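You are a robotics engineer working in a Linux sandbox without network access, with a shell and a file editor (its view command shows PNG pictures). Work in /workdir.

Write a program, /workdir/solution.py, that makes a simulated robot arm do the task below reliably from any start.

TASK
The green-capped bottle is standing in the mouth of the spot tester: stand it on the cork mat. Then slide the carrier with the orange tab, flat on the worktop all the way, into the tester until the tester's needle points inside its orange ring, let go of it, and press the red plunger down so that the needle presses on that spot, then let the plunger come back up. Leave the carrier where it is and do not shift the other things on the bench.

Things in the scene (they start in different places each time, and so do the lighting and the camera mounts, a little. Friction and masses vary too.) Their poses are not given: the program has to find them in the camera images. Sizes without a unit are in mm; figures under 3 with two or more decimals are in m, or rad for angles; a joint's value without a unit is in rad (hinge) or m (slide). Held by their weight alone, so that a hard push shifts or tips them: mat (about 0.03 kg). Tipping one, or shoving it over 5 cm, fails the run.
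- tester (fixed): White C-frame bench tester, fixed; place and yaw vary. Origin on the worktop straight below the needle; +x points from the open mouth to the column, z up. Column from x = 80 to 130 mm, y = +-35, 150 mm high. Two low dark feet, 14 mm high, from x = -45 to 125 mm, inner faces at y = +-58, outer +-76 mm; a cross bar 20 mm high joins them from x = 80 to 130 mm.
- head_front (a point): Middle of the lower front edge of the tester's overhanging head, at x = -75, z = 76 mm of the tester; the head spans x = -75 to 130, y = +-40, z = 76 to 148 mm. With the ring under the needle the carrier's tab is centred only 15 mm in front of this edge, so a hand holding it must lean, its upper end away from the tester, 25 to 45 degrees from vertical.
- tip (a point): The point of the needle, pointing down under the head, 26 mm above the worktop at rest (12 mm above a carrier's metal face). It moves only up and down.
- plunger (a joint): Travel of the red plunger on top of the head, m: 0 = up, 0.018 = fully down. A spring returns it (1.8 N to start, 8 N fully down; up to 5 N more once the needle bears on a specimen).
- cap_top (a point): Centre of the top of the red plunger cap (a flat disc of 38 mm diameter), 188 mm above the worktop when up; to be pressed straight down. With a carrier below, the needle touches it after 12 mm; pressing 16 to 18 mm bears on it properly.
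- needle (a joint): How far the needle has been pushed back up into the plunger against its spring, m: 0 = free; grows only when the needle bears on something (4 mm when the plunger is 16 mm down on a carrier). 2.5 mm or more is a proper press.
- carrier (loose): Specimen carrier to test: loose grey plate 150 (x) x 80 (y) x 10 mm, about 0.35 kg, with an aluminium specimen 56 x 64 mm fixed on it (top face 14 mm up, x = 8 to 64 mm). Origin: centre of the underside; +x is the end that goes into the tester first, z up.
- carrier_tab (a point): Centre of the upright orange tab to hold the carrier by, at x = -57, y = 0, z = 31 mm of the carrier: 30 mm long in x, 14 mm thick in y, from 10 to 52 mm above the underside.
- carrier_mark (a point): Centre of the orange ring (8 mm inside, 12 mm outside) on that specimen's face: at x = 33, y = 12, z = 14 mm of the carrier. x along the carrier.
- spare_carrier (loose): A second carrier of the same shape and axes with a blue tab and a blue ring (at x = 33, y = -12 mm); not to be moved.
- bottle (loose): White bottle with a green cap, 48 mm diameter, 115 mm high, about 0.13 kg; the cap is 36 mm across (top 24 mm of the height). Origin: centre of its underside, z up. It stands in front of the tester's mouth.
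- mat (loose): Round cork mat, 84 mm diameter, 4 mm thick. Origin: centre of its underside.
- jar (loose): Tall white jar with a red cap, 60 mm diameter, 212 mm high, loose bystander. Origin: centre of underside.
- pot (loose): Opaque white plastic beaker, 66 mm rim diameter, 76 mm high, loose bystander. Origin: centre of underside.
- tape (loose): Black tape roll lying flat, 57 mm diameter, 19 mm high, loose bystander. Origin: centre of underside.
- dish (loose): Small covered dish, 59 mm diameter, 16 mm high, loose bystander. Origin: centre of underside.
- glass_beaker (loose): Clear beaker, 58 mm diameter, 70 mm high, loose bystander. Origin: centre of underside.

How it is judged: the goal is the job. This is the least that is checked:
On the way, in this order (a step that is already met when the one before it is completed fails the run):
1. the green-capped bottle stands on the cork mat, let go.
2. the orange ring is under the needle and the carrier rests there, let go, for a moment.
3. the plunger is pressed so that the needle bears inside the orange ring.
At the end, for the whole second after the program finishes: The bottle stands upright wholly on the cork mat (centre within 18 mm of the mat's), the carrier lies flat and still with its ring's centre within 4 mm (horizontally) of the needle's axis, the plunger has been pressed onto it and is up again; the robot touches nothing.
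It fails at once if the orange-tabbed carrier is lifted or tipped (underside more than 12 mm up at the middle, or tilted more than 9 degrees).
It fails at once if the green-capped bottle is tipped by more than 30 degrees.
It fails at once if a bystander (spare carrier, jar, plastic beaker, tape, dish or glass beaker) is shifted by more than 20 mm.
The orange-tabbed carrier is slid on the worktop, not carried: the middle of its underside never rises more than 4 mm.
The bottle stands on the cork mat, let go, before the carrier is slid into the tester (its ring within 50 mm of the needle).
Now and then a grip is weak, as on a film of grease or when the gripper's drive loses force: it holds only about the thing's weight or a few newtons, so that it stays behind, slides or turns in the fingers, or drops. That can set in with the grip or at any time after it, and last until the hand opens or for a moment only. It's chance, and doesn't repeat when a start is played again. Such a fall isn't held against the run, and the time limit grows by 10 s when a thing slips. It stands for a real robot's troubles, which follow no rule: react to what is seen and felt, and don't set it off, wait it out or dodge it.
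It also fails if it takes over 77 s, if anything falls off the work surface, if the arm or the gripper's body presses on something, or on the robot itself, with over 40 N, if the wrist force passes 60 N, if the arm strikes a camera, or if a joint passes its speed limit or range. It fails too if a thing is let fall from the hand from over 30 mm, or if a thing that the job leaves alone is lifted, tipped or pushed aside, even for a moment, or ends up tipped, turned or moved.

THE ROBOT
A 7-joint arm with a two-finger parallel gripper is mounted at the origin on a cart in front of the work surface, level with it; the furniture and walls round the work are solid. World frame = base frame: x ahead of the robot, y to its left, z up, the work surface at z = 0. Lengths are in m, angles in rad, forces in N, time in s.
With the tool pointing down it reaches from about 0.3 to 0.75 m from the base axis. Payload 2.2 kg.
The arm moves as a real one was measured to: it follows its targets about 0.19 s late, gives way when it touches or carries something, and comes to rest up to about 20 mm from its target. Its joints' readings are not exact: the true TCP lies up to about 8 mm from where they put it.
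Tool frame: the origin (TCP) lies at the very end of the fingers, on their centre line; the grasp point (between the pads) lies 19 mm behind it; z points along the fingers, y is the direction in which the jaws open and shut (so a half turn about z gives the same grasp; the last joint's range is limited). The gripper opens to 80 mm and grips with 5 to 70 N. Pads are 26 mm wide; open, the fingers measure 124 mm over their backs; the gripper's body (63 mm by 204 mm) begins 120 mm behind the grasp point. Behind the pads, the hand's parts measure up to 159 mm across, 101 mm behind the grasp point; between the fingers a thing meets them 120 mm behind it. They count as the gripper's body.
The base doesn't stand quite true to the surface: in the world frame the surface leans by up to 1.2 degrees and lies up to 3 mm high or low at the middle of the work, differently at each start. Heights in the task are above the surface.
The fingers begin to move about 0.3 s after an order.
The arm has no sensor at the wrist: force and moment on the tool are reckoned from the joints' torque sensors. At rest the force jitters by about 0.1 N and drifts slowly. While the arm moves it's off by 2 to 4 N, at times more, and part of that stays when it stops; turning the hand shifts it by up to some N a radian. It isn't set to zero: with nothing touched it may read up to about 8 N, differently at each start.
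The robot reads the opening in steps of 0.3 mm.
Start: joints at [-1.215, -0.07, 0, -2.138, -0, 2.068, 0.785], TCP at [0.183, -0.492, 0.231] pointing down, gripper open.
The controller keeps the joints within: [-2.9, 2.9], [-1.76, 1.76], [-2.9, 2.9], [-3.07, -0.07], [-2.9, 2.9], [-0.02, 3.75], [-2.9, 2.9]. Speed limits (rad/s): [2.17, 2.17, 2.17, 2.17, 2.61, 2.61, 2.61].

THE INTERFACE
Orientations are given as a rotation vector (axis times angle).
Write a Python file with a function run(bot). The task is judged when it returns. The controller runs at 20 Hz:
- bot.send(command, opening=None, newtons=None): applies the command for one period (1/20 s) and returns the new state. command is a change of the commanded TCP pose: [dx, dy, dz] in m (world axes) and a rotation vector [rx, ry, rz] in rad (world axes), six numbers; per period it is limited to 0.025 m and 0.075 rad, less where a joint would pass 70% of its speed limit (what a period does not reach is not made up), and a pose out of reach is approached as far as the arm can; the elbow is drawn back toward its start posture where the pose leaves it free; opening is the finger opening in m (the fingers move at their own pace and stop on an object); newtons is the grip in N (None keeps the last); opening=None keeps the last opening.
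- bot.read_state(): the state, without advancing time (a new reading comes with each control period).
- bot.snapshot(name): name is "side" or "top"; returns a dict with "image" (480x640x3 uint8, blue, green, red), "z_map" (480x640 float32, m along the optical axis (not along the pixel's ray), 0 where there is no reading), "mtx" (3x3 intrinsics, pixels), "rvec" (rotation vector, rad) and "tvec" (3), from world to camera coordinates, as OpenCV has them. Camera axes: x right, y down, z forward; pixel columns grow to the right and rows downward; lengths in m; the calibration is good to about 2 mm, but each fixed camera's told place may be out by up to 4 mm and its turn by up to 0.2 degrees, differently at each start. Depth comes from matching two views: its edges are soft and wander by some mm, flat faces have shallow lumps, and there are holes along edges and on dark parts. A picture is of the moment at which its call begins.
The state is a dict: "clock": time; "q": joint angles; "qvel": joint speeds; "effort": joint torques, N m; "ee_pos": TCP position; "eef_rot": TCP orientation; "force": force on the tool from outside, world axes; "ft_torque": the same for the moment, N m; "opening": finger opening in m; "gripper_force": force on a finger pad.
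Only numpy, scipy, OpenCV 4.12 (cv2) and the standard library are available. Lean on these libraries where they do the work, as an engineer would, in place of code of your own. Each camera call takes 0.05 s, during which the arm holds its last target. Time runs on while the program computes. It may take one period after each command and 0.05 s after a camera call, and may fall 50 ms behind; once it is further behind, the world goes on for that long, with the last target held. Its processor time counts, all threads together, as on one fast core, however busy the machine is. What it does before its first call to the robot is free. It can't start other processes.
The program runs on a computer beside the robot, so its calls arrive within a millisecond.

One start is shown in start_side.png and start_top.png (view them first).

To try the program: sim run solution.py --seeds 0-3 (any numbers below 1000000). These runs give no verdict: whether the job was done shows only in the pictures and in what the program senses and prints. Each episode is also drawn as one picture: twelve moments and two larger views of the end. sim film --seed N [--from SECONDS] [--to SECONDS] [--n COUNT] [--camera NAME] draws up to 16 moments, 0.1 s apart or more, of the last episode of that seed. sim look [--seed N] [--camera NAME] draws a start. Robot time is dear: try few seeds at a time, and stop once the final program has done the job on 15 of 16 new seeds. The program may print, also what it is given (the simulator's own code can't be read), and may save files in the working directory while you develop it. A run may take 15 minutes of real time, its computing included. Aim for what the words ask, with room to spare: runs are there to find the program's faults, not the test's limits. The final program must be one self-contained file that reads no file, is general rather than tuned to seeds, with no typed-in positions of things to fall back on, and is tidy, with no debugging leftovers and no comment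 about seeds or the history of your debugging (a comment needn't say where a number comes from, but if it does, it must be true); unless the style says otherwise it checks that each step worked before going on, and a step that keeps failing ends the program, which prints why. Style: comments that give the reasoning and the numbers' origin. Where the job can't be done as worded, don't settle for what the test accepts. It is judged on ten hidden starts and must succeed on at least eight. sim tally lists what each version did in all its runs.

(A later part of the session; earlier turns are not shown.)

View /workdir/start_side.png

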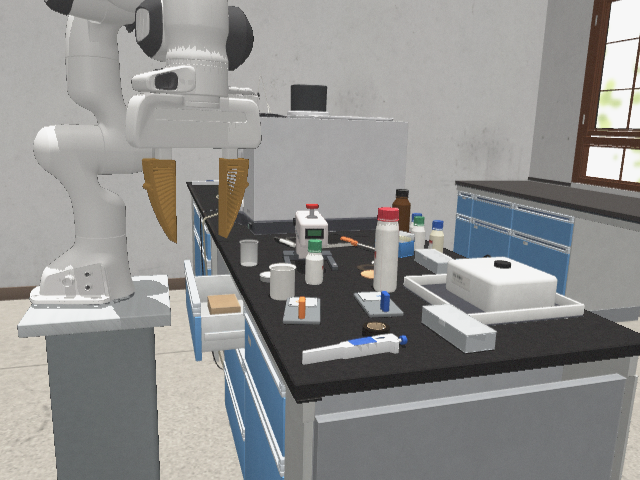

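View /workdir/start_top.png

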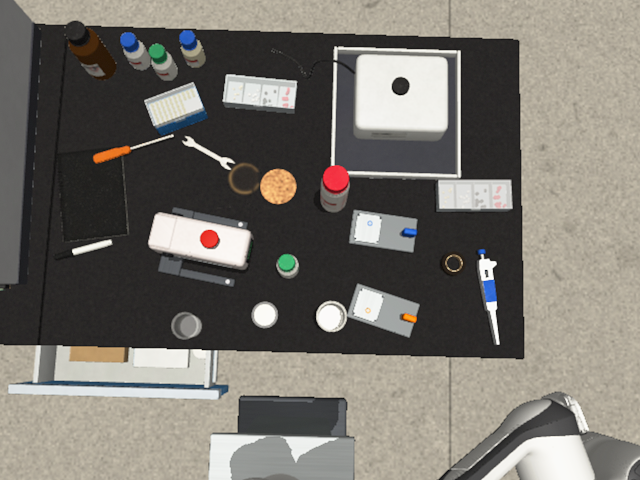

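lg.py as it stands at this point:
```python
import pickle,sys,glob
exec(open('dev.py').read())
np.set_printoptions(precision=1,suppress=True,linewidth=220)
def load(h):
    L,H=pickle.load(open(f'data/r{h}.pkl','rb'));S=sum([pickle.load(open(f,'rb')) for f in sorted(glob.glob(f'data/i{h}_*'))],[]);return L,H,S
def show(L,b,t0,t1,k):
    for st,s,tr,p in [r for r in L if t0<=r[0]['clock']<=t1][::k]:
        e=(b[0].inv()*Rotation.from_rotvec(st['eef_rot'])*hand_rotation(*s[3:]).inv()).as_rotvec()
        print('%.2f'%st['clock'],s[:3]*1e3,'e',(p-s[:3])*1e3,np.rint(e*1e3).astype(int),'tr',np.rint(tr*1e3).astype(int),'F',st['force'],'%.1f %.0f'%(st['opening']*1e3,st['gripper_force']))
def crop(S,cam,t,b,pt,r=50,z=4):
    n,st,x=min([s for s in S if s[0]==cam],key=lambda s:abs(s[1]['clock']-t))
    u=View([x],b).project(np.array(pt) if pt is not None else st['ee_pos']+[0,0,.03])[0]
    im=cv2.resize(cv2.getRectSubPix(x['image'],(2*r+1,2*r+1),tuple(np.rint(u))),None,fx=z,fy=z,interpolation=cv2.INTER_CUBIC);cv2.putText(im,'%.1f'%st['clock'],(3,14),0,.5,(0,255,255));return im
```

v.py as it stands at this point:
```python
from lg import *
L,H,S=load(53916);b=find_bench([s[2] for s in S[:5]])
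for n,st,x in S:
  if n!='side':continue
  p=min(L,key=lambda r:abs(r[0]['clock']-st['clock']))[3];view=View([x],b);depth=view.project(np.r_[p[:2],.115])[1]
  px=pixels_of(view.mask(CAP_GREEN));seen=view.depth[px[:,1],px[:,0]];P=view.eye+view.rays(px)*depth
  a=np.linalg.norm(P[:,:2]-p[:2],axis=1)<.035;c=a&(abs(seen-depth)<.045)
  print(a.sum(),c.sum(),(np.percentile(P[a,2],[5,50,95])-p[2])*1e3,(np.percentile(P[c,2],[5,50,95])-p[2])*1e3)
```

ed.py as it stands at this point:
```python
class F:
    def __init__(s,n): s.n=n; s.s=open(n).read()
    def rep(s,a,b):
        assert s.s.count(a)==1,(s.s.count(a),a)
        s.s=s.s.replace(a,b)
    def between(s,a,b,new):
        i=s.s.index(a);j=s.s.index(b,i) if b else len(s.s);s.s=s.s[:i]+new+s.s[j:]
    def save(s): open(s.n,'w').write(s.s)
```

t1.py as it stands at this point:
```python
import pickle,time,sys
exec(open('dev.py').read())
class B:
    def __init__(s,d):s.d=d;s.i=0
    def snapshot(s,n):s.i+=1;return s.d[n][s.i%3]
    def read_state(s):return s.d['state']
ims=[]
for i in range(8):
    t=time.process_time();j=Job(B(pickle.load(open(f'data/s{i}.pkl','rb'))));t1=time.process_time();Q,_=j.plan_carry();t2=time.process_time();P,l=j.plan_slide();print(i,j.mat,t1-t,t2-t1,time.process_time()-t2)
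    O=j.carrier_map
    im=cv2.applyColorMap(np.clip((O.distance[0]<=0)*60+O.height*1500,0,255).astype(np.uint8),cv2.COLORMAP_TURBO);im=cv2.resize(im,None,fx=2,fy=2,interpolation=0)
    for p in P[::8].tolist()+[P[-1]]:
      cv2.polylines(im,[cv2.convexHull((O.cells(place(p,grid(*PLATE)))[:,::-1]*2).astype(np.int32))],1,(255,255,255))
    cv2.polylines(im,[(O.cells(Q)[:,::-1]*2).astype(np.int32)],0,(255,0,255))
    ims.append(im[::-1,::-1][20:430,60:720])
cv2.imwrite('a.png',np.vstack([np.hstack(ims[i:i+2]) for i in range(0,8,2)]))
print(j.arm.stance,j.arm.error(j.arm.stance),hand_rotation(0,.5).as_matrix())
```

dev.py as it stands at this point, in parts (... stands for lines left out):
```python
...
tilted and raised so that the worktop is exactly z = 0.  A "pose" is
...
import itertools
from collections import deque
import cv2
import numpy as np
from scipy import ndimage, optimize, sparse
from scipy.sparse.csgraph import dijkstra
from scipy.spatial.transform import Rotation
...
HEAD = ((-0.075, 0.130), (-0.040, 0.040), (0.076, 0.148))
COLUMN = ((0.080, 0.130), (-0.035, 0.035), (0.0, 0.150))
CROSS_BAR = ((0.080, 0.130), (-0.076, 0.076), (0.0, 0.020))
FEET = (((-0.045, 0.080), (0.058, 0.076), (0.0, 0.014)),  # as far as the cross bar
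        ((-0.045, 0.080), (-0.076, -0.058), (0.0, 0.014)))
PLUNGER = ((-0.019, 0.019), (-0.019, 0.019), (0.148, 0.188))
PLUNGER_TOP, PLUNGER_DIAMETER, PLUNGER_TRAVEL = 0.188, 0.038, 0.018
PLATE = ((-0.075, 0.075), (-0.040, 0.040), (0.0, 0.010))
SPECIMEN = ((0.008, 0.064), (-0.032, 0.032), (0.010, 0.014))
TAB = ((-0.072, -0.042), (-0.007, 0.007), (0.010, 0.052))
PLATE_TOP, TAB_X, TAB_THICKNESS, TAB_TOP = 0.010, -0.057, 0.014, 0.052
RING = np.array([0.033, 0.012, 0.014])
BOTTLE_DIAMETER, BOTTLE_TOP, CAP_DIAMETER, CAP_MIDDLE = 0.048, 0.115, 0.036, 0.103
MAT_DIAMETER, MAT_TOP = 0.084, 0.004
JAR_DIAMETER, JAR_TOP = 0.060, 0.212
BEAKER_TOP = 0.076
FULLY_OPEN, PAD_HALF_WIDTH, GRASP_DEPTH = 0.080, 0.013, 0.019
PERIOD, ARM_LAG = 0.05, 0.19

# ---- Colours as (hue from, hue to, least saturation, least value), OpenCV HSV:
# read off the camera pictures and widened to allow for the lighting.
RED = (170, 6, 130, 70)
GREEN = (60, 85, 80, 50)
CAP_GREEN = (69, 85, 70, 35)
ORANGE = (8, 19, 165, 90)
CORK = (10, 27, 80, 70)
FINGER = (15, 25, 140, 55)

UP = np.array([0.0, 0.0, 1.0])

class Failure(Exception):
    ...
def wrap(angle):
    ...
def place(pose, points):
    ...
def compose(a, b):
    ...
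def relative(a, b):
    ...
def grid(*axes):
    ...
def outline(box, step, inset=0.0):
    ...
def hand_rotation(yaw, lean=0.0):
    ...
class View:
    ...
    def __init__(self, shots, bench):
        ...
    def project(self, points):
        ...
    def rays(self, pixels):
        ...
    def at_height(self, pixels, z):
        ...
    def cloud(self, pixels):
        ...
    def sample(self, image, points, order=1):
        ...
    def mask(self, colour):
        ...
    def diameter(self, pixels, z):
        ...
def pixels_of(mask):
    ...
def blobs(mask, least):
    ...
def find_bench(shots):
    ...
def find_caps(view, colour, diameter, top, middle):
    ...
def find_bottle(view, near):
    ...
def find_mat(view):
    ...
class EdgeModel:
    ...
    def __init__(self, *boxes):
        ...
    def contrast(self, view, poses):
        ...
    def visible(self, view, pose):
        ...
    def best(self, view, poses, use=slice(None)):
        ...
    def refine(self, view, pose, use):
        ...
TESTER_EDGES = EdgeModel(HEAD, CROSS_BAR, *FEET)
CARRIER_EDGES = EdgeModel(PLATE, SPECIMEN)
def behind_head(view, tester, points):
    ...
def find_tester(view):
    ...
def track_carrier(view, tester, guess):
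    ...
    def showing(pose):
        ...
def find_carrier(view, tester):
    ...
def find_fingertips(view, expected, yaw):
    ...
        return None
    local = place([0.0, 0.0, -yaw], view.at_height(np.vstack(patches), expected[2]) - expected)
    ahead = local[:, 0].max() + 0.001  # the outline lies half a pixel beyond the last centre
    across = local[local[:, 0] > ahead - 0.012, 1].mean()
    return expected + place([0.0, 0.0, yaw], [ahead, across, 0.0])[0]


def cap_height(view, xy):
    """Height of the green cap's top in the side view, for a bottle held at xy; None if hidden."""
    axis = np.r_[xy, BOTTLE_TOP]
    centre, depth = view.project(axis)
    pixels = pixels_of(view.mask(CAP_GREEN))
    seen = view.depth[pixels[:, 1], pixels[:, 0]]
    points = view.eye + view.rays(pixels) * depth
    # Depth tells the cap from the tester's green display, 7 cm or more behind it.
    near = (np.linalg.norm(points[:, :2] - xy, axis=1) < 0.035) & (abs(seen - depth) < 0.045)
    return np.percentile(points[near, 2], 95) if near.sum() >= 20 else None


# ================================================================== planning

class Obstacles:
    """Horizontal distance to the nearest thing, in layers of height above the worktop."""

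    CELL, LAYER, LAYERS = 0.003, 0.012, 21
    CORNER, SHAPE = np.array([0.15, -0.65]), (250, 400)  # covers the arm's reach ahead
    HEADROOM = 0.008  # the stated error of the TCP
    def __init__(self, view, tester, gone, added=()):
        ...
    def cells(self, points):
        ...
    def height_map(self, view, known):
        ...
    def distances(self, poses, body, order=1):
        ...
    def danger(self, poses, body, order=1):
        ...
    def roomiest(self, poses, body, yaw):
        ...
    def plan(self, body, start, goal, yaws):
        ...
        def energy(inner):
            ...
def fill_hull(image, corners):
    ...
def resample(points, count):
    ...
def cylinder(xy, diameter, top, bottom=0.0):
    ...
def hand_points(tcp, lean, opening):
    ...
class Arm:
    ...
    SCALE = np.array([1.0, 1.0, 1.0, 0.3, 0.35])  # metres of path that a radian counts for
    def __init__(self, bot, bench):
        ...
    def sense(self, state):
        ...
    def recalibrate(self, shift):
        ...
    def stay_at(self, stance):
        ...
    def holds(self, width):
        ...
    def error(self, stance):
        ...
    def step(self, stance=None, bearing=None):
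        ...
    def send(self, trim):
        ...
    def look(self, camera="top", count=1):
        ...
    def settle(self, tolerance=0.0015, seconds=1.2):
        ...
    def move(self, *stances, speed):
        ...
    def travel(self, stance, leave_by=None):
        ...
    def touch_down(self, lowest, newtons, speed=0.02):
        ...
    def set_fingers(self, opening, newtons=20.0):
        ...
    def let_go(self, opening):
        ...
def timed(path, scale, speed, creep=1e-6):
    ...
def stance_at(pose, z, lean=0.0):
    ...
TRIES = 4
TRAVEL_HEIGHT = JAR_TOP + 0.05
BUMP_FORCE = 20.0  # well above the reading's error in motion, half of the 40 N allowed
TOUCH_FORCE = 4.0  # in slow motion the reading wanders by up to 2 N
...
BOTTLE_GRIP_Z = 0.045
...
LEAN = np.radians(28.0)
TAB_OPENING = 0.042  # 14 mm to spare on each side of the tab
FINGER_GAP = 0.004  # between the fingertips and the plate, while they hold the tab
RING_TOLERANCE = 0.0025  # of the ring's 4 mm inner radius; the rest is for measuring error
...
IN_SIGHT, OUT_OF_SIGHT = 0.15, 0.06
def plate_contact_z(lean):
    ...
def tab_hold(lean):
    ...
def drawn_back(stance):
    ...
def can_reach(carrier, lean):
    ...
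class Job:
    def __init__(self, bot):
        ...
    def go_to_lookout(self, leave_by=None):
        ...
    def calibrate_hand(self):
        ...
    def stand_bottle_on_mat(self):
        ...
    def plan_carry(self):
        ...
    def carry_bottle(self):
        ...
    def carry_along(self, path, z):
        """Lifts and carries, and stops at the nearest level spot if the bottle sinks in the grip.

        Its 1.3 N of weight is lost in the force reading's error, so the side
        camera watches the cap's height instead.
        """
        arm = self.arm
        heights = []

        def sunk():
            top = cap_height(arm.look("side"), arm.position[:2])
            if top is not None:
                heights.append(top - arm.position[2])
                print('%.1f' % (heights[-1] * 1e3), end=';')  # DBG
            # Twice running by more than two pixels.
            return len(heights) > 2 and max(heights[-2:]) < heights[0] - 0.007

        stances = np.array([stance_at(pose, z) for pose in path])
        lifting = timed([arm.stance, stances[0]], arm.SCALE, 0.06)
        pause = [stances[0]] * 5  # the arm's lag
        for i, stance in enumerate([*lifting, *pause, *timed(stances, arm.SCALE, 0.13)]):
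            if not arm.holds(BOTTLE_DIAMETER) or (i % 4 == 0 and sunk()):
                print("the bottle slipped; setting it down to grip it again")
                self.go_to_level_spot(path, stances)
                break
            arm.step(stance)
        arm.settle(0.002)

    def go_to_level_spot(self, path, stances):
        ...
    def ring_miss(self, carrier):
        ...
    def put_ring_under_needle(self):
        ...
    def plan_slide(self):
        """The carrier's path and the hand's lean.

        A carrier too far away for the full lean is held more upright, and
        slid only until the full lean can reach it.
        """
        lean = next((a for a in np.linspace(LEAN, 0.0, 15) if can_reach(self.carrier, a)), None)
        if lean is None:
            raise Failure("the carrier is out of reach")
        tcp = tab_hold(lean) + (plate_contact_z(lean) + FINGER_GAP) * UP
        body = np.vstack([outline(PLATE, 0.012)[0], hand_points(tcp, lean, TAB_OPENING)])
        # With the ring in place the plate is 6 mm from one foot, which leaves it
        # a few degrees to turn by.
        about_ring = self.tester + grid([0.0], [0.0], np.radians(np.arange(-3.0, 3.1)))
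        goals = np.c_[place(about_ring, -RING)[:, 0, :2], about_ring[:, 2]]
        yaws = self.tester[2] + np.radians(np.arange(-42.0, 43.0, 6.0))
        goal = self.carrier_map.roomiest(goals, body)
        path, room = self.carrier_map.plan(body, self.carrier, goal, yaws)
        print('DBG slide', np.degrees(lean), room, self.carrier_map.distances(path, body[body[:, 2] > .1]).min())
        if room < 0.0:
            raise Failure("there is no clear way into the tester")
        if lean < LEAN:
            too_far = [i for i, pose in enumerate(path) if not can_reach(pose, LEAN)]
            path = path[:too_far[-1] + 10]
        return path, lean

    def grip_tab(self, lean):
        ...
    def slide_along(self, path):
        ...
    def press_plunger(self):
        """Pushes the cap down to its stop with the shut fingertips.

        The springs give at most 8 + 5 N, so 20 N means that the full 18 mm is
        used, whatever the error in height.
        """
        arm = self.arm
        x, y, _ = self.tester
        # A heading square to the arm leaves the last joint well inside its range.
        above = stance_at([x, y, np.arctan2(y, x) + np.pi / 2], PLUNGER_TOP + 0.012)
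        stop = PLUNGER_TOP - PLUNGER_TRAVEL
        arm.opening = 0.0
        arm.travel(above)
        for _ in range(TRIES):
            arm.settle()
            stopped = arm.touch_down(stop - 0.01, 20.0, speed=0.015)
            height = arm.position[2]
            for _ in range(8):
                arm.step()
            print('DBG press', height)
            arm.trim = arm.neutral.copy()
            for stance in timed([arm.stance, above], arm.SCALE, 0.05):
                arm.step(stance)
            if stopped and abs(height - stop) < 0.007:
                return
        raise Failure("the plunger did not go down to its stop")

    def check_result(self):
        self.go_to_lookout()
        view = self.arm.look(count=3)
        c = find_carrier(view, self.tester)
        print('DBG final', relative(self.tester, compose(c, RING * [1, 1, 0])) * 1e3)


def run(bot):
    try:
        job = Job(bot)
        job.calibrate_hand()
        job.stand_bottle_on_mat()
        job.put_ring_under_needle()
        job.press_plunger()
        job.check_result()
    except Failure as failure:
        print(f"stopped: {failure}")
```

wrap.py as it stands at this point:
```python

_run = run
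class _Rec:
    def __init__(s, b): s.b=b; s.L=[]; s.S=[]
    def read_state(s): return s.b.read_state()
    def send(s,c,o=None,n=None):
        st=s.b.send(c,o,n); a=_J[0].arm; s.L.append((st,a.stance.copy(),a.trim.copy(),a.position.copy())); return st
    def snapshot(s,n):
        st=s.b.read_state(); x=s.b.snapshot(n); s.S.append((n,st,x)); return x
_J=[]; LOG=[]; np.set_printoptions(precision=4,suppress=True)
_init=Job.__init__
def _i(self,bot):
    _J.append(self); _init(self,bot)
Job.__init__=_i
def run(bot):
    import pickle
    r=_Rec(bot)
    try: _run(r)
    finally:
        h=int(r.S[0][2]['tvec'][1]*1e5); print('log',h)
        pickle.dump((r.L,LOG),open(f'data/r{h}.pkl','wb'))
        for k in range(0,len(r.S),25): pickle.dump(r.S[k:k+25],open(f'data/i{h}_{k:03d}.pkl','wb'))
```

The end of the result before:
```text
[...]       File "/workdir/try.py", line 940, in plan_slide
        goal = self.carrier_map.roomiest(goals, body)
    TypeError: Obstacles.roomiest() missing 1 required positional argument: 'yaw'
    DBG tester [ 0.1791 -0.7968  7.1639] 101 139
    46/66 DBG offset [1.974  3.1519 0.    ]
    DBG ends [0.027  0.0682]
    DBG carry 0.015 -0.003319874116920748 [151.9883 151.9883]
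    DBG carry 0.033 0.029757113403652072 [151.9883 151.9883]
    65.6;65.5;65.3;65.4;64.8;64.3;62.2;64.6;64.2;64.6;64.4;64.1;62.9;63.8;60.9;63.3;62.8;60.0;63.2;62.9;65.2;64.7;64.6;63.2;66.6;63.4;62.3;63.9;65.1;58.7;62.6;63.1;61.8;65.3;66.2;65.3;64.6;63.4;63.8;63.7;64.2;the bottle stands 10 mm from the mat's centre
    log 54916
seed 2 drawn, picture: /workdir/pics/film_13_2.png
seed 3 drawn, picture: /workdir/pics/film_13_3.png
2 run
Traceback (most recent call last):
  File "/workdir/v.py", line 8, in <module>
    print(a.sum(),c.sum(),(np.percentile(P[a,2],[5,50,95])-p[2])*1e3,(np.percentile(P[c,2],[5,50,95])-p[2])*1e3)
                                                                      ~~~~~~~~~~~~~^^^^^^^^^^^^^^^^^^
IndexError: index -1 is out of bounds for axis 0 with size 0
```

```bash
cd /workdir; sed -i 's/roomiest(goals, body)/roomiest(goals, body, self.tester[2])/' dev.py; cat > v.py <<'E'
from lg import *
T=[]
for h in (53916,55403,54916):
  L,H,S=load(h);b=find_bench([s[2] for s in S[:5]]);o=[]
  v=View([s[2] for s in S[:5]],b);m=find_mat(v)
  k=[i for i,s in enumerate(S) if s[0]=='side'];w=View([S[k[-1]+1][2]],b)
  print(h,'bottle-mat',(find_bottle(w,m)-m)*1e3,'mat2-mat',(find_mat(w)-m)*1e3)
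  for i in k:
    n,st,x=S[i]
    p=min(L,key=lambda r:abs(r[0]['clock']-st['clock']))[3];view=View([x],b);depth=view.project(np.r_[p[:2],.115])[1]
    px=pixels_of(view.mask(CAP_GREEN));seen=view.depth[px[:,1],px[:,0]];P=view.eye+view.rays(px)*depth
    a=np.linalg.norm(P[:,:2]-p[:2],axis=1)<.035;c=a&(abs(seen-depth)<.045)
    mk=cv2.morphologyEx(view.mask((70,85,70,35)),cv2.MORPH_OPEN,np.ones((3,1),np.uint8));Q=view.eye+view.rays(pixels_of(mk))*depth;Q=Q[np.linalg.norm(Q[:,:2]-p[:2],axis=1)<.035]
    f=lambda z:(np.mean(z)-p[2])*1e3 if len(z)>=15 else 0
    o.append([f(P[a,2]),f(P[c,2]),f(Q[:,2])])
  print(np.rint(o).astype(int).T)
  t0,t1=S[k[0]][1]['clock'],S[k[-1]][1]['clock']
  T.append(np.hstack([crop(S,'side',t0,b,None),crop(S,'side',t1,b,None),crop(S,'top',t1+6,b,np.r_[m,0])]))
  if h==55403:show(L,b,0,17,5)
cv2.imwrite('a.png',np.vstack(T))
E
python3 v.py
```

View /workdir/a.png

```text
53916 bottle-mat [-7.7 -8.4] mat2-mat [0. 0.]
[[51 52 51 53 51 50 50 50 50 51 50 49 49 50 49 48  0 48 50 50 51 50 51 51 51 51 51 51 51 50 50 51 49  0 49 49]
 [51 50 49 52 50 48 47 49 50 51 50 49 49 50 49 48  0 47 51 52 51 49 51 50 51 51 49 51 50 50 48  0  0  0  0 50]
 [51 52 52 53 52 50 50 50 50 51 50 50 50 49 50 49  0 48 51 50 51 50 51 51 51 51 51 51 51 50 51 51 50  0  0 49]]
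55403 bottle-mat [-6.9  5.5] mat2-mat [-0.1 -2.3]
[[58 58 58 60 59 57 57 59 56 56 57 57 56 57 57]
 [57 57 58 58 58 55 56 54 53 54 53 55 54 54 52]
 [58 57 58 60 59 57 57 58 56 56 57 58 57 57 57]]
0.57 [ 184.1 -486.6  235.1] e [ 0.   0.  -2.1] [-6 12  0] tr [ 0  0  0  2 -3  0] F [-0.2 -0.4 -4. ] 80.5 0
0.82 [ 199.8 -469.3  251.2] e [-15.2 -16.9 -18. ] [-22  -2  22] tr [  0   0   1   9 -15   2] F [-0.1 -1.2 -5. ] 80.5 0
1.07 [ 246.3 -417.8  262. ] e [-50.1 -52.8 -16.6] [-51 -18  72] tr [ 0  0  1  4 -7  1] F [-2.6 -3.5 -2.3] 59.9 0
1.32 [ 302.8 -355.1  262. ] e [-50.5 -60.6  -1.7] [-73 -12  90] tr [ 0  0  0  2 -3  0] F [-1.  -1.2 -4.3] 34.9 0
1.57 [ 359.4 -292.4  262. ] e [-52.  -57.1  -3.5] [-78  -4  87] tr [ 0  0  0  1 -2  0] F [-1.1 -1.5 -3.5] 9.8 0
1.82 [ 416.  -229.7  262. ] e [-55.8 -58.6  -1.4] [-85  -2  84] tr [ 0  0  0  1 -1  0] F [-0.1 -2.7 -5.2] 0.6 0
2.08 [ 466.5 -173.8  262. ] e [-48.8 -51.1  -2.4] [-73   8  75] tr [ 0  0  0  0 -1  0] F [-0.6 -2.4 -6. ] 0.6 0
2.33 [ 487.8 -150.2  262. ] e [-26.8 -19.9  -1.8] [-31  17  43] tr [0 0 0 0 0 0] F [-1.3 -0.9 -3.3] 0.6 0
2.58 [ 488.3 -149.6  262. ] e [-6.6 -0.3 -1.8] [-8 10 11] tr [  7   0   2  14 -15 -19] F [-0.8 -1.  -6.6] 0.6 0
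3.05 [ 494.  -139.2  262. ] e [-1.4 -6.4  0.9] [16 -3 -3] tr [ 10   0   3  17 -22 -22] F [-0.7 -2.3 -5.7] 0.6 0
3.30 [ 496.6 -106.7  262. ] e [  2.5 -32.3   0.8] [114 -25  18] tr [  8   1   2  11 -15 -13] F [-0.3 -4.4 -3.9] 2.7 0
3.55 [501.1 -50.  261.3] e [  7.5 -55.4  -2.3] [176 -17  44] tr [ 4  1  1  5 -7 -6] F [-0.5 -3.6 -4.6] 26.2 0
3.80 [504.1 -13.2 226. ] e [  5.1 -25.1  35.4] [97 -7 36] tr [ 2  0  0  3 -4 -3] F [-0.8  0.1 -0.8] 51.3 0
4.05 [504.6  -6.7 164.6] e [-2.9 -0.1 62.7] [8 5 9] tr [ 1  0  0  2 -2 -2] F [ 0.8 -2.1 -3.2] 76.0 0
4.30 [504.6  -6.7 145. ] e [-4.9 -1.5 18.7] [ 4 20  3] tr [ 2  1  0  1 -5 -2] F [ 0.5 -2.3 -5.1] 79.9 0
4.55 [504.6  -6.7 145. ] e [-1.   0.3 -4.9] [ 7 12  1] tr [  5   1   2  -9 -24  -7] F [-0. -1. -2.] 79.9 0
4.80 [504.6  -6.7 140.7] e [3.  2.3 4.3] [-1 -1  0] tr [  3  -1   5 -14 -32  -8] F [ 1.1 -1.4 -3.8] 79.9 0
5.05 [504.6  -6.7 119. ] e [ 0.4 -1.3 23.8] [-4 -3 -4] tr [  0  -2   2 -10 -29  -5] F [-0.2 -1.7 -3.7] 79.9 0
5.30 [504.6  -6.7  86.5] e [-4.3 -1.9 35.1] [-6 -4  3] tr [  3   1  -3  -2 -23  -3] F [-1.9 -1.1 -3.4] 79.9 0
5.55 [504.6  -6.7  57.5] e [-1.8  0.9 26.7] [2 3 0] tr [  7   1  -6   2 -20  -7] F [-1.5 -2.1 -3.5] 79.9 0
5.80 [504.6  -6.7  45.3] e [ 0.6 -1.   6.4] [ 3  5 -2] tr [  7   1  -4  -4 -27  -5] F [-1.3 -2.5 -3.1] 79.9 0
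6.05 [504.6  -6.7  45. ] e [ 2.2  0.9 -2.1] [0 0 1] tr [  5   2   0  -7 -32  -4] F [-1.7 -1.3 -3.2] 79.9 0
6.30 [504.6  -6.7  45. ] e [ 2.2  1.  -2.5] [-3  0 -1] tr [  2   0   2  -4 -31  -7] F [ 0.4 -2.7 -4.2] 79.9 0
6.55 [504.6  -6.7  45. ] e [ 1.1 -3.2 -1.4] [-7 -2 -5] tr [  0   2   5   3 -31  -2] F [-1.3 -2.7 -4.6] 79.9 0
6.80 [504.6  -6.7  45. ] e [ 0.4 -0.3  0.8] [-5 -4 -4] tr [  0   2   3   6 -16   1] F [ 0.1 -2.5 -5.1] 79.9 0
7.05 [504.6  -6.7  45. ] e [-0.1 -0.6  0.7] [-7 -3 -7] tr [ 1  0  0  0 -4 -1] F [-0.8 -2.3 -3.7] 79.9 0
7.30 [504.6  -6.7  45. ] e [-0.5 -2.4  0.5] [-9 -2 -8] tr [ 1  0  0  0 -4 -1] F [-1.8 -1.9 -3.6] 59.3 0
7.55 [504.6  -6.7  45. ] e [-0.6 -2.5  0.3] [-11  -2  -7] tr [ 1  0  0  0 -4 -1] F [-2.  -1.3 -1.2] 44.4 30
7.90 [504.6  -6.7  50. ] e [-0.6 -2.5 -4.7] [-9  0 -3] tr [ 2  3  0 13 -1  8] F [-1.8 -2.  -4.6] 44.4 30
8.20 [504.6  -6.7  58. ] e [ -1.2  -0.2 -11.4] [0 7 1] tr [ 4  5  4 20 -6  9] F [-1.3 -1.7 -5.7] 44.4 30
8.50 [504.6  -6.7  60. ] e [ 2.8 -0.1 -3.8] [-1  0  0] tr [  2   4   9  19 -12   9] F [ 0.3 -3.  -6.2] 44.4 30
8.80 [506.7  -7.   60. ] e [0.7 0.1 2.7] [0 0 1] tr [ -1   5   7  21 -11   9] F [ 0.1 -3.8 -6.3] 44.4 30
9.15 [524.6  -9.1  60. ] e [-19.4   2.2   1.2] [-1  1  1] tr [  0   4   5  21 -15   8] F [-0.5 -3.3 -6.6] 44.4 30
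9.45 [556.  -11.6  60. ] e [-29.7   2.2   4.9] [  2 -12  -8] tr [ 6  4  2 22 -9  9] F [-1.9 -3.3 -4.1] 44.4 30
9.75 [587.9 -11.1  60. ] e [-25.4   0.8   0.3] [ 10   0 -16] tr [11  2 -1 14  0 16] F [-1.4 -1.8 -5.1] 44.4 30
10.05 [619.2  -5.2  60. ] e [-23.2  -3.9  -2.2] [ 7  1 -5] tr [12  0  1  3 -2 22] F [-1.2 -1.8 -5.7] 44.4 30
10.40 [648.9   6.9  60. ] e [-24.1 -10.3   1.3] [ 4  0 23] tr [12  0  1 -4 -2 15] F [-1.6 -2.4 -5.2] 44.4 30
10.70 [676.9  22.5  60. ] e [-19.1 -11.   -1. ] [ 1  2 17] tr [ 13   1   0 -10  -3  -1] F [ 0.6 -1.  -5.5] 44.4 30
11.00 [701.   36.7  60. ] e [-15.8  -8.4  -0.7] [0 1 5] tr [ 13   0   2 -11  -6  -9] F [-0.8 -3.8 -6.1] 44.4 30
11.30 [710.2  42.2  60. ] e [-4.  -3.9  0.2] [ 0  0 -1] tr [ 12   0   2 -10  -6 -10] F [-0.7 -1.7 -4. ] 44.4 30
11.55 [710.2  42.2  60. ] e [ 3.1 -0.  -2.5] [-1  0  0] tr [ 9  0  4 -9 -7 -9] F [-1.9 -3.2 -5.3] 44.4 30
11.80 [710.2  42.2  60. ] e [ 3.4 -0.6 -2.4] [-3  0  0] tr [ 5  0  7 -6 -8 -9] F [-1.  -3.  -4.6] 44.4 30
12.05 [710.2  42.2  60. ] e [ 3.5 -0.9 -2.2] [-3  0  0] tr [ 2  2  9 -1 -8 -8] F [-0.4 -3.2 -5.1] 44.4 30
12.30 [710.2  42.2  60. ] e [3.9 0.1 0.2] [-3 -2  1] tr [-2  2 11  4 -5 -8] F [-0.  -2.5 -5.8] 44.4 30
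12.55 [710.2  42.2  58.8] e [ 1.9 -0.4  2.4] [-4  2  0] tr [ -6   3   9   9  -3 -10] F [ 0.1 -2.9 -5.8] 44.4 30
12.80 [710.2  42.2  52.5] e [-2.6 -1.   5.3] [-4 11  0] tr [ -5   4   9  16 -11 -10] F [-1.  -2.8 -5.6] 44.4 30
13.05 [710.2  42.2  46.2] e [-4.  -0.1  8.5] [ 0  7 -3] tr [ -1   5   7  21 -24  -8] F [-0.6 -2.4 -5.5] 44.4 30
13.30 [710.2  42.2  49.8] e [-3.3  0.3  0. ] [ 2 -1 -3] tr [  2   3   3  11 -17  -3] F [-3.6 -2.2  1.3] 44.4 30
13.55 [710.2  42.2  49.8] e [-2.7  0.1  0.3] [ 0 -2 -4] tr [ 2  1  1  2 -5 -1] F [-2.8 -2.  -2.5] 44.4 30
13.80 [710.2  42.2  49.8] e [-2.7  0.   0.3] [-2 -2 -3] tr [ 2  1  1  2 -5 -1] F [-1.7 -1.8 -3.4] 46.8 1
14.05 [710.2  42.2  49.8] e [-2.6 -1.6  0.2] [-4 -2 -5] tr [ 2  1  1  2 -5 -1] F [-1.3 -2.  -4.7] 70.3 0
14.30 [710.2  42.2  49.8] e [-2.6 -2.3  0.2] [-5 -2 -5] tr [ 2  1  1  2 -5 -1] F [-1.  -1.7 -4.5] 79.9 0
14.55 [710.2  42.2  60.9] e [ -2.6  -2.  -10.7] [-5  0 -4] tr [ 4  3  1  8 -3  5] F [-1.2 -1.7 -4.9] 79.9 0
14.80 [710.2  42.2  99.3] e [  1.5  -1.2 -39.6] [-6  1 -3] tr [ 5  4  2 13 -4  9] F [-2.3 -1.8 -6.7] 79.9 0
15.05 [710.2  42.2 129.9] e [  6.1  -1.1 -35.7] [-7 -2 -2] tr [ 2  3  3  9 -4  5] F [-1.1 -0.3 -3.8] 79.9 0
15.30 [710.2  42.2 141.3] e [ 2.3 -0.9 -8.1] [-7 -2 -2] tr [-2  4  5 19  1  8] F [-0.4 -1.4 -4.2] 79.9 0
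15.55 [709.8  41.8 193.4] e [ -1.1   0.9 -50.4] [-3  8 -1] tr [-1  4  2 18  0  7] F [-1.4 -0.7 -4.2] 79.9 0
15.80 [686.9  22.1 251.3] e [ 23.4  18.2 -63.6] [-50  14 -14] tr [ 0  2  2  9 -3  3] F [-0.5  0.3 -5. ] 79.9 0
16.05 [632.  -25.4 262. ] e [63.6 45.4 -6.3] [-103   21  -28] tr [ 1  1  1  6 -4  1] F [-0.2 -0.2 -1.8] 79.9 0
16.30 [570.2 -78.8 262. ] e [71.5 41.1  3.6] [-107   54  -27] tr [ 1  1  1  4 -4  0] F [ 0.1 -1.1 -4.4] 79.9 0
16.55 [ 514.1 -127.3  262. ] e [61.1 31.5 -3.1] [-101   41  -28] tr [ 1  1  1  3 -5  0] F [ 0.2 -2.2 -3.7] 79.9 0
16.80 [ 489.2 -148.9  262. ] e [24.   7.1 -1.5] [-52  24 -19] tr [ 1  1  1  3 -5  0] F [-2.2 -2.9 -6.1] 79.9 0
54916 bottle-mat [-5.1 -9.1] mat2-mat [0. 0.]
[[60 55 56 60 56 53 52 53 52 52 52 52 53 52 52 52 52 52 52 52 53 52 51 52 53 52 54  0  0  0  0 52 54 54 54 54 54 54 54 53 54 54 54 53 54 54 53]
 [54 54 54 56 55 50 50 50 51 52 52 52 53 52 50 52 50 51 51 49 52 52 51 52 53 50 54  0  0  0  0 51 52 53 53 49 52 53 53 54 55 54 55 53 54 54 53]
 [54 54 54 57 56 52 53 52 53 52 52 52 53 53 52 53 52 53 52 52 54 52 52 52 53 53 54  0  0  0  0 52 54 54 55 54 54 54 55 54 54 55 54 53 54 54 54]]
```

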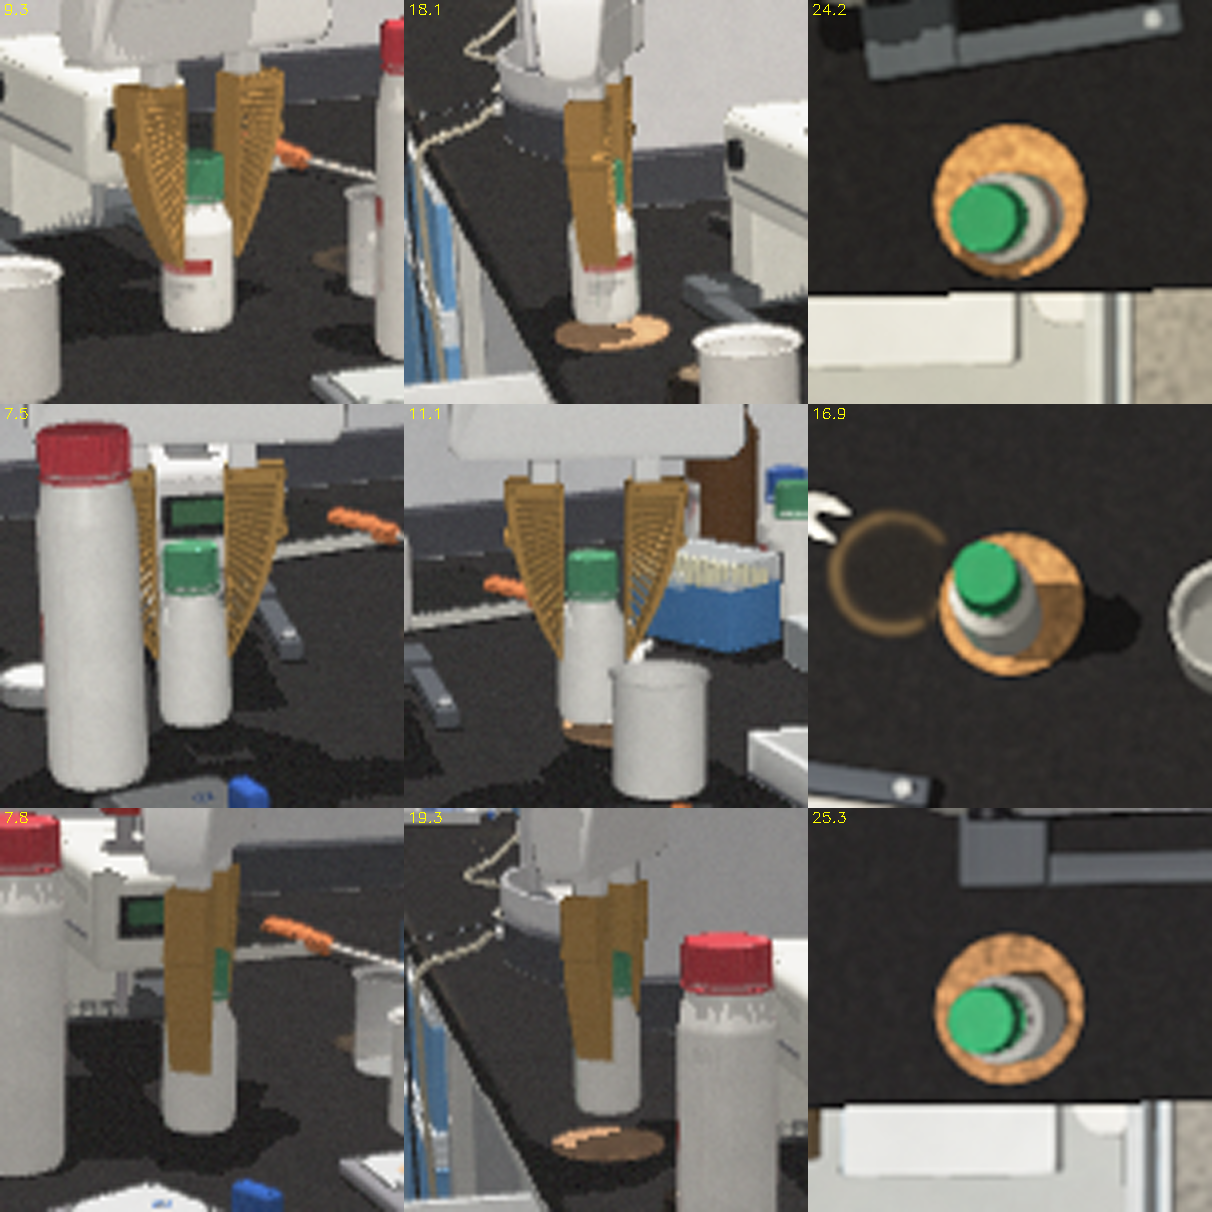

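```bash
cd /workdir; grep -c "roomiest(goals, body, self" dev.py; python3 - <<'E'
from ed import F
f=F('dev.py')
f.between("def cap_height","# ================================================================== planning",'''def cap_height(view, tcp):
    """How far the held bottle's cap is above the TCP in the side view; None if it is hidden."""
    depth = view.project(tcp)[1]
    # Upright runs of three pixels keep a sliver of the cap, and drop stray pixels of the display.
    mask = cv2.morphologyEx(view.mask(CAP_GREEN), cv2.MORPH_OPEN, np.ones((3, 1), np.uint8))
    pixels = pixels_of((mask > 0) & (view.depth < depth + 0.3))
    points = view.eye + view.rays(pixels) * depth - tcp
    near = np.linalg.norm(points[:, :2], axis=1) < 0.04
    return points[near, 2].mean() if near.sum() >= 15 else None


''')
f.rep("CAP_GREEN = (69, 85, 70, 35)","CAP_GREEN = (70, 85, 70, 35)  # the cap's hue is 72; the tester's display has 66 to 68")
f.rep("    depth = view.project(tcp)[1]\n","    depth = view.project(tcp + 0.06 * UP)[1]\n")
f.between("            top = cap_height(","            # Twice running",'''            height = cap_height(arm.look("side"), arm.position)
            if height is not None:
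                heights.append(height)
                print('%.0f' % (heights[-1] * 1e3), end=';')  # DBG
''')
f.rep("# Twice running by more than two pixels.","# A sound grip reads steady to 3 mm: ask for twice that, twice running.")
f.rep("heights[0] - 0.007","heights[0] - 0.006")
f.rep("        stances = np.array([stance_at(pose, z) for pose in path])\n","        stances = np.array([stance_at(pose, z) for pose in path])\n        stances[:, :2] += arm.position[:2] - path[0, :2]  # as far off as it closed on the bottle\n")
f.rep("*timed(stances, arm.SCALE, 0.13)]","*timed(stances, arm.SCALE, 0.135, 0.02)]")
f.rep("            arm.step(stance)\n        arm.settle(0.002)","            arm.step(stance)\n        arm.settle(0.003)")
f.between("    def check_result","def run(bot)",'''    def check_result(self):
        self.go_to_lookout()
        view = self.arm.look(count=3)
        # Taken against the head's top right beside it, so that the depth's lumps cancel.
        cap, head = (np.median(view.cloud(np.rint(view.project(ring)[0]).astype(int))[:, 2])
                     for ring in (cylinder(self.tester, 0.012, PLUNGER_TOP, PLUNGER_TOP),
                                  cylinder(compose(self.tester, [0.055, 0.0, 0.0]), 0.012,
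                                           HEAD[2][1], HEAD[2][1])))
        print('DBG cap', cap - head)
        if cap - head < PLUNGER_TOP - HEAD[2][1] - 0.6 * PLUNGER_TRAVEL:
            raise Failure("the plunger has not come back up")
        miss = self.ring_miss(find_carrier(view, self.tester))
        if miss > 0.004:
            raise Failure("the carrier has moved under the needle")
        print(f"done: pressed {miss * 1000:.1f} mm from the ring's centre")


''')
f.save()
E
rm data/i5*; OMP_NUM_THREADS=1 python3 t1.py | grep -E "slide|Error" ; cat dev.py wrap.py > try.py; sim run try.py --seeds 2;  sim run try.py --seeds 6
```

```text
1
DBG slide 28.0 0.0049361621537605295 0.0363732299498811
DBG slide 28.0 0.004717399650211528 0.01637429566954996
DBG slide 28.0 0.004296791961444141 0.0108840030782031
DBG slide 28.0 0.005317038447635857 0.019060987509594736
DBG slide 28.0 0.0038010532450191556 0.023514966472312257
DBG slide 28.0 0.004708865073116561 0.0163799018397843
DBG slide 22.0 0.004608519811142148 0.02012840409954751
DBG slide 28.0 0.00449020929251454 0.02815715525585341
seed 2: ran (57.95 s, 1.4 s of it while the program computed)
  peaks (forces smoothed over 0.04 s; joint_speed as a share of its limit): {'wrist_N': 23.07, 'joint_speed': 0.56}
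  printed:
    DBG tester [ 0.003  -1.5757  2.5057] 88 143
    55/88 DBG offset [5.4058 6.4924 0.    ]
    DBG ends [0.046  0.0673]
    DBG carry 0.015 0.03708972695908124 [73.4021 73.4021]
    57;57;57;58;58;58;58;58;57;57;57;56;57;57;56;56;56;the bottle stands 9 mm from the mat's centre
    DBG slide 28.0 0.004313247553757652 0.010807603290805651
    DBG offset [5.4058 6.4924 2.5789]
    45/84 45/82 46/86 45/83 43/86 41/83 45/86 42/85 43/85 42/84 41/85 42/83 42/81 42/82 40/78 38/75 40/75 42/75 40/71 28/62 12/53 12/38 10/25 DBG slid 31.7583 4 [-0.0473 -0.0031  0.0183] [-0.048  -0.005   0.0175] [ -0.2066  -0.3172 -54.3829]
    15/14 DBG ring [ -3.1629   0.0578 -43.9801] 34.9083
    the ring lies 3.2 mm from the needle
    DBG slide 28.0 0.004140567579622656 0.009754540883923298
    DBG offset [5.4058 6.4924 3.7126]
    DBG slid 44.6833 29 None [-0.0476 -0.0044  0.0071] [ -0.4439  -1.4105 -53.5201]
    14/15 DBG ring [ -0.447   -1.9523 -53.6954] 47.8833
    the ring lies 2.0 mm from the needle
    DBG press 0.1722075993955295
    DBG cap 0.03832036905816405
    16/15 done: pressed 2.0 mm from the ring's centre
    log 55403
seed 2 drawn, picture: /workdir/pics/film_14_2.png
1 run
seed 6: ran (33.43 s, 1.03 s of it while the program computed)
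  peaks (forces smoothed over 0.04 s; joint_speed as a share of its limit): {'wrist_N': 7.0, 'joint_speed': 0.56}
  printed:
    DBG tester [ 0.0072 -1.4989 10.982 ] 48 139
    47/73 DBG offset [2.6979 2.6957 0.    ]
    DBG ends [0.0472 0.0623]
    DBG carry 0.015 0.03486018428269765 [72.3935 72.3935]
    54;54;53;54;54;54;54;54;54;53;53;53;52;53;53;52;52;the bottle stands 10 mm from the mat's centre
    DBG slide 22.0 0.004617862895893965 0.01981734784189615
    DBG offset [2.6979 2.6957 5.8369]
    40/59 40/59 40/58 40/59 38/57 42/60 41/56 38/55 41/57 42/57 41/57 39/57 38/53 38/52 41/59 42/59 42/55 42/56 DBG slid 28.775 29 [-0.0413 -0.003   0.0324] [-0.041  -0.0036  0.0233] [-277.2048  -25.568   398.7543]
    stopped: the carrier with the orange tab is not to be seen
    log 54770
seed 6 drawn, picture: /workdir/pics/film_15_6.png
1 run
```

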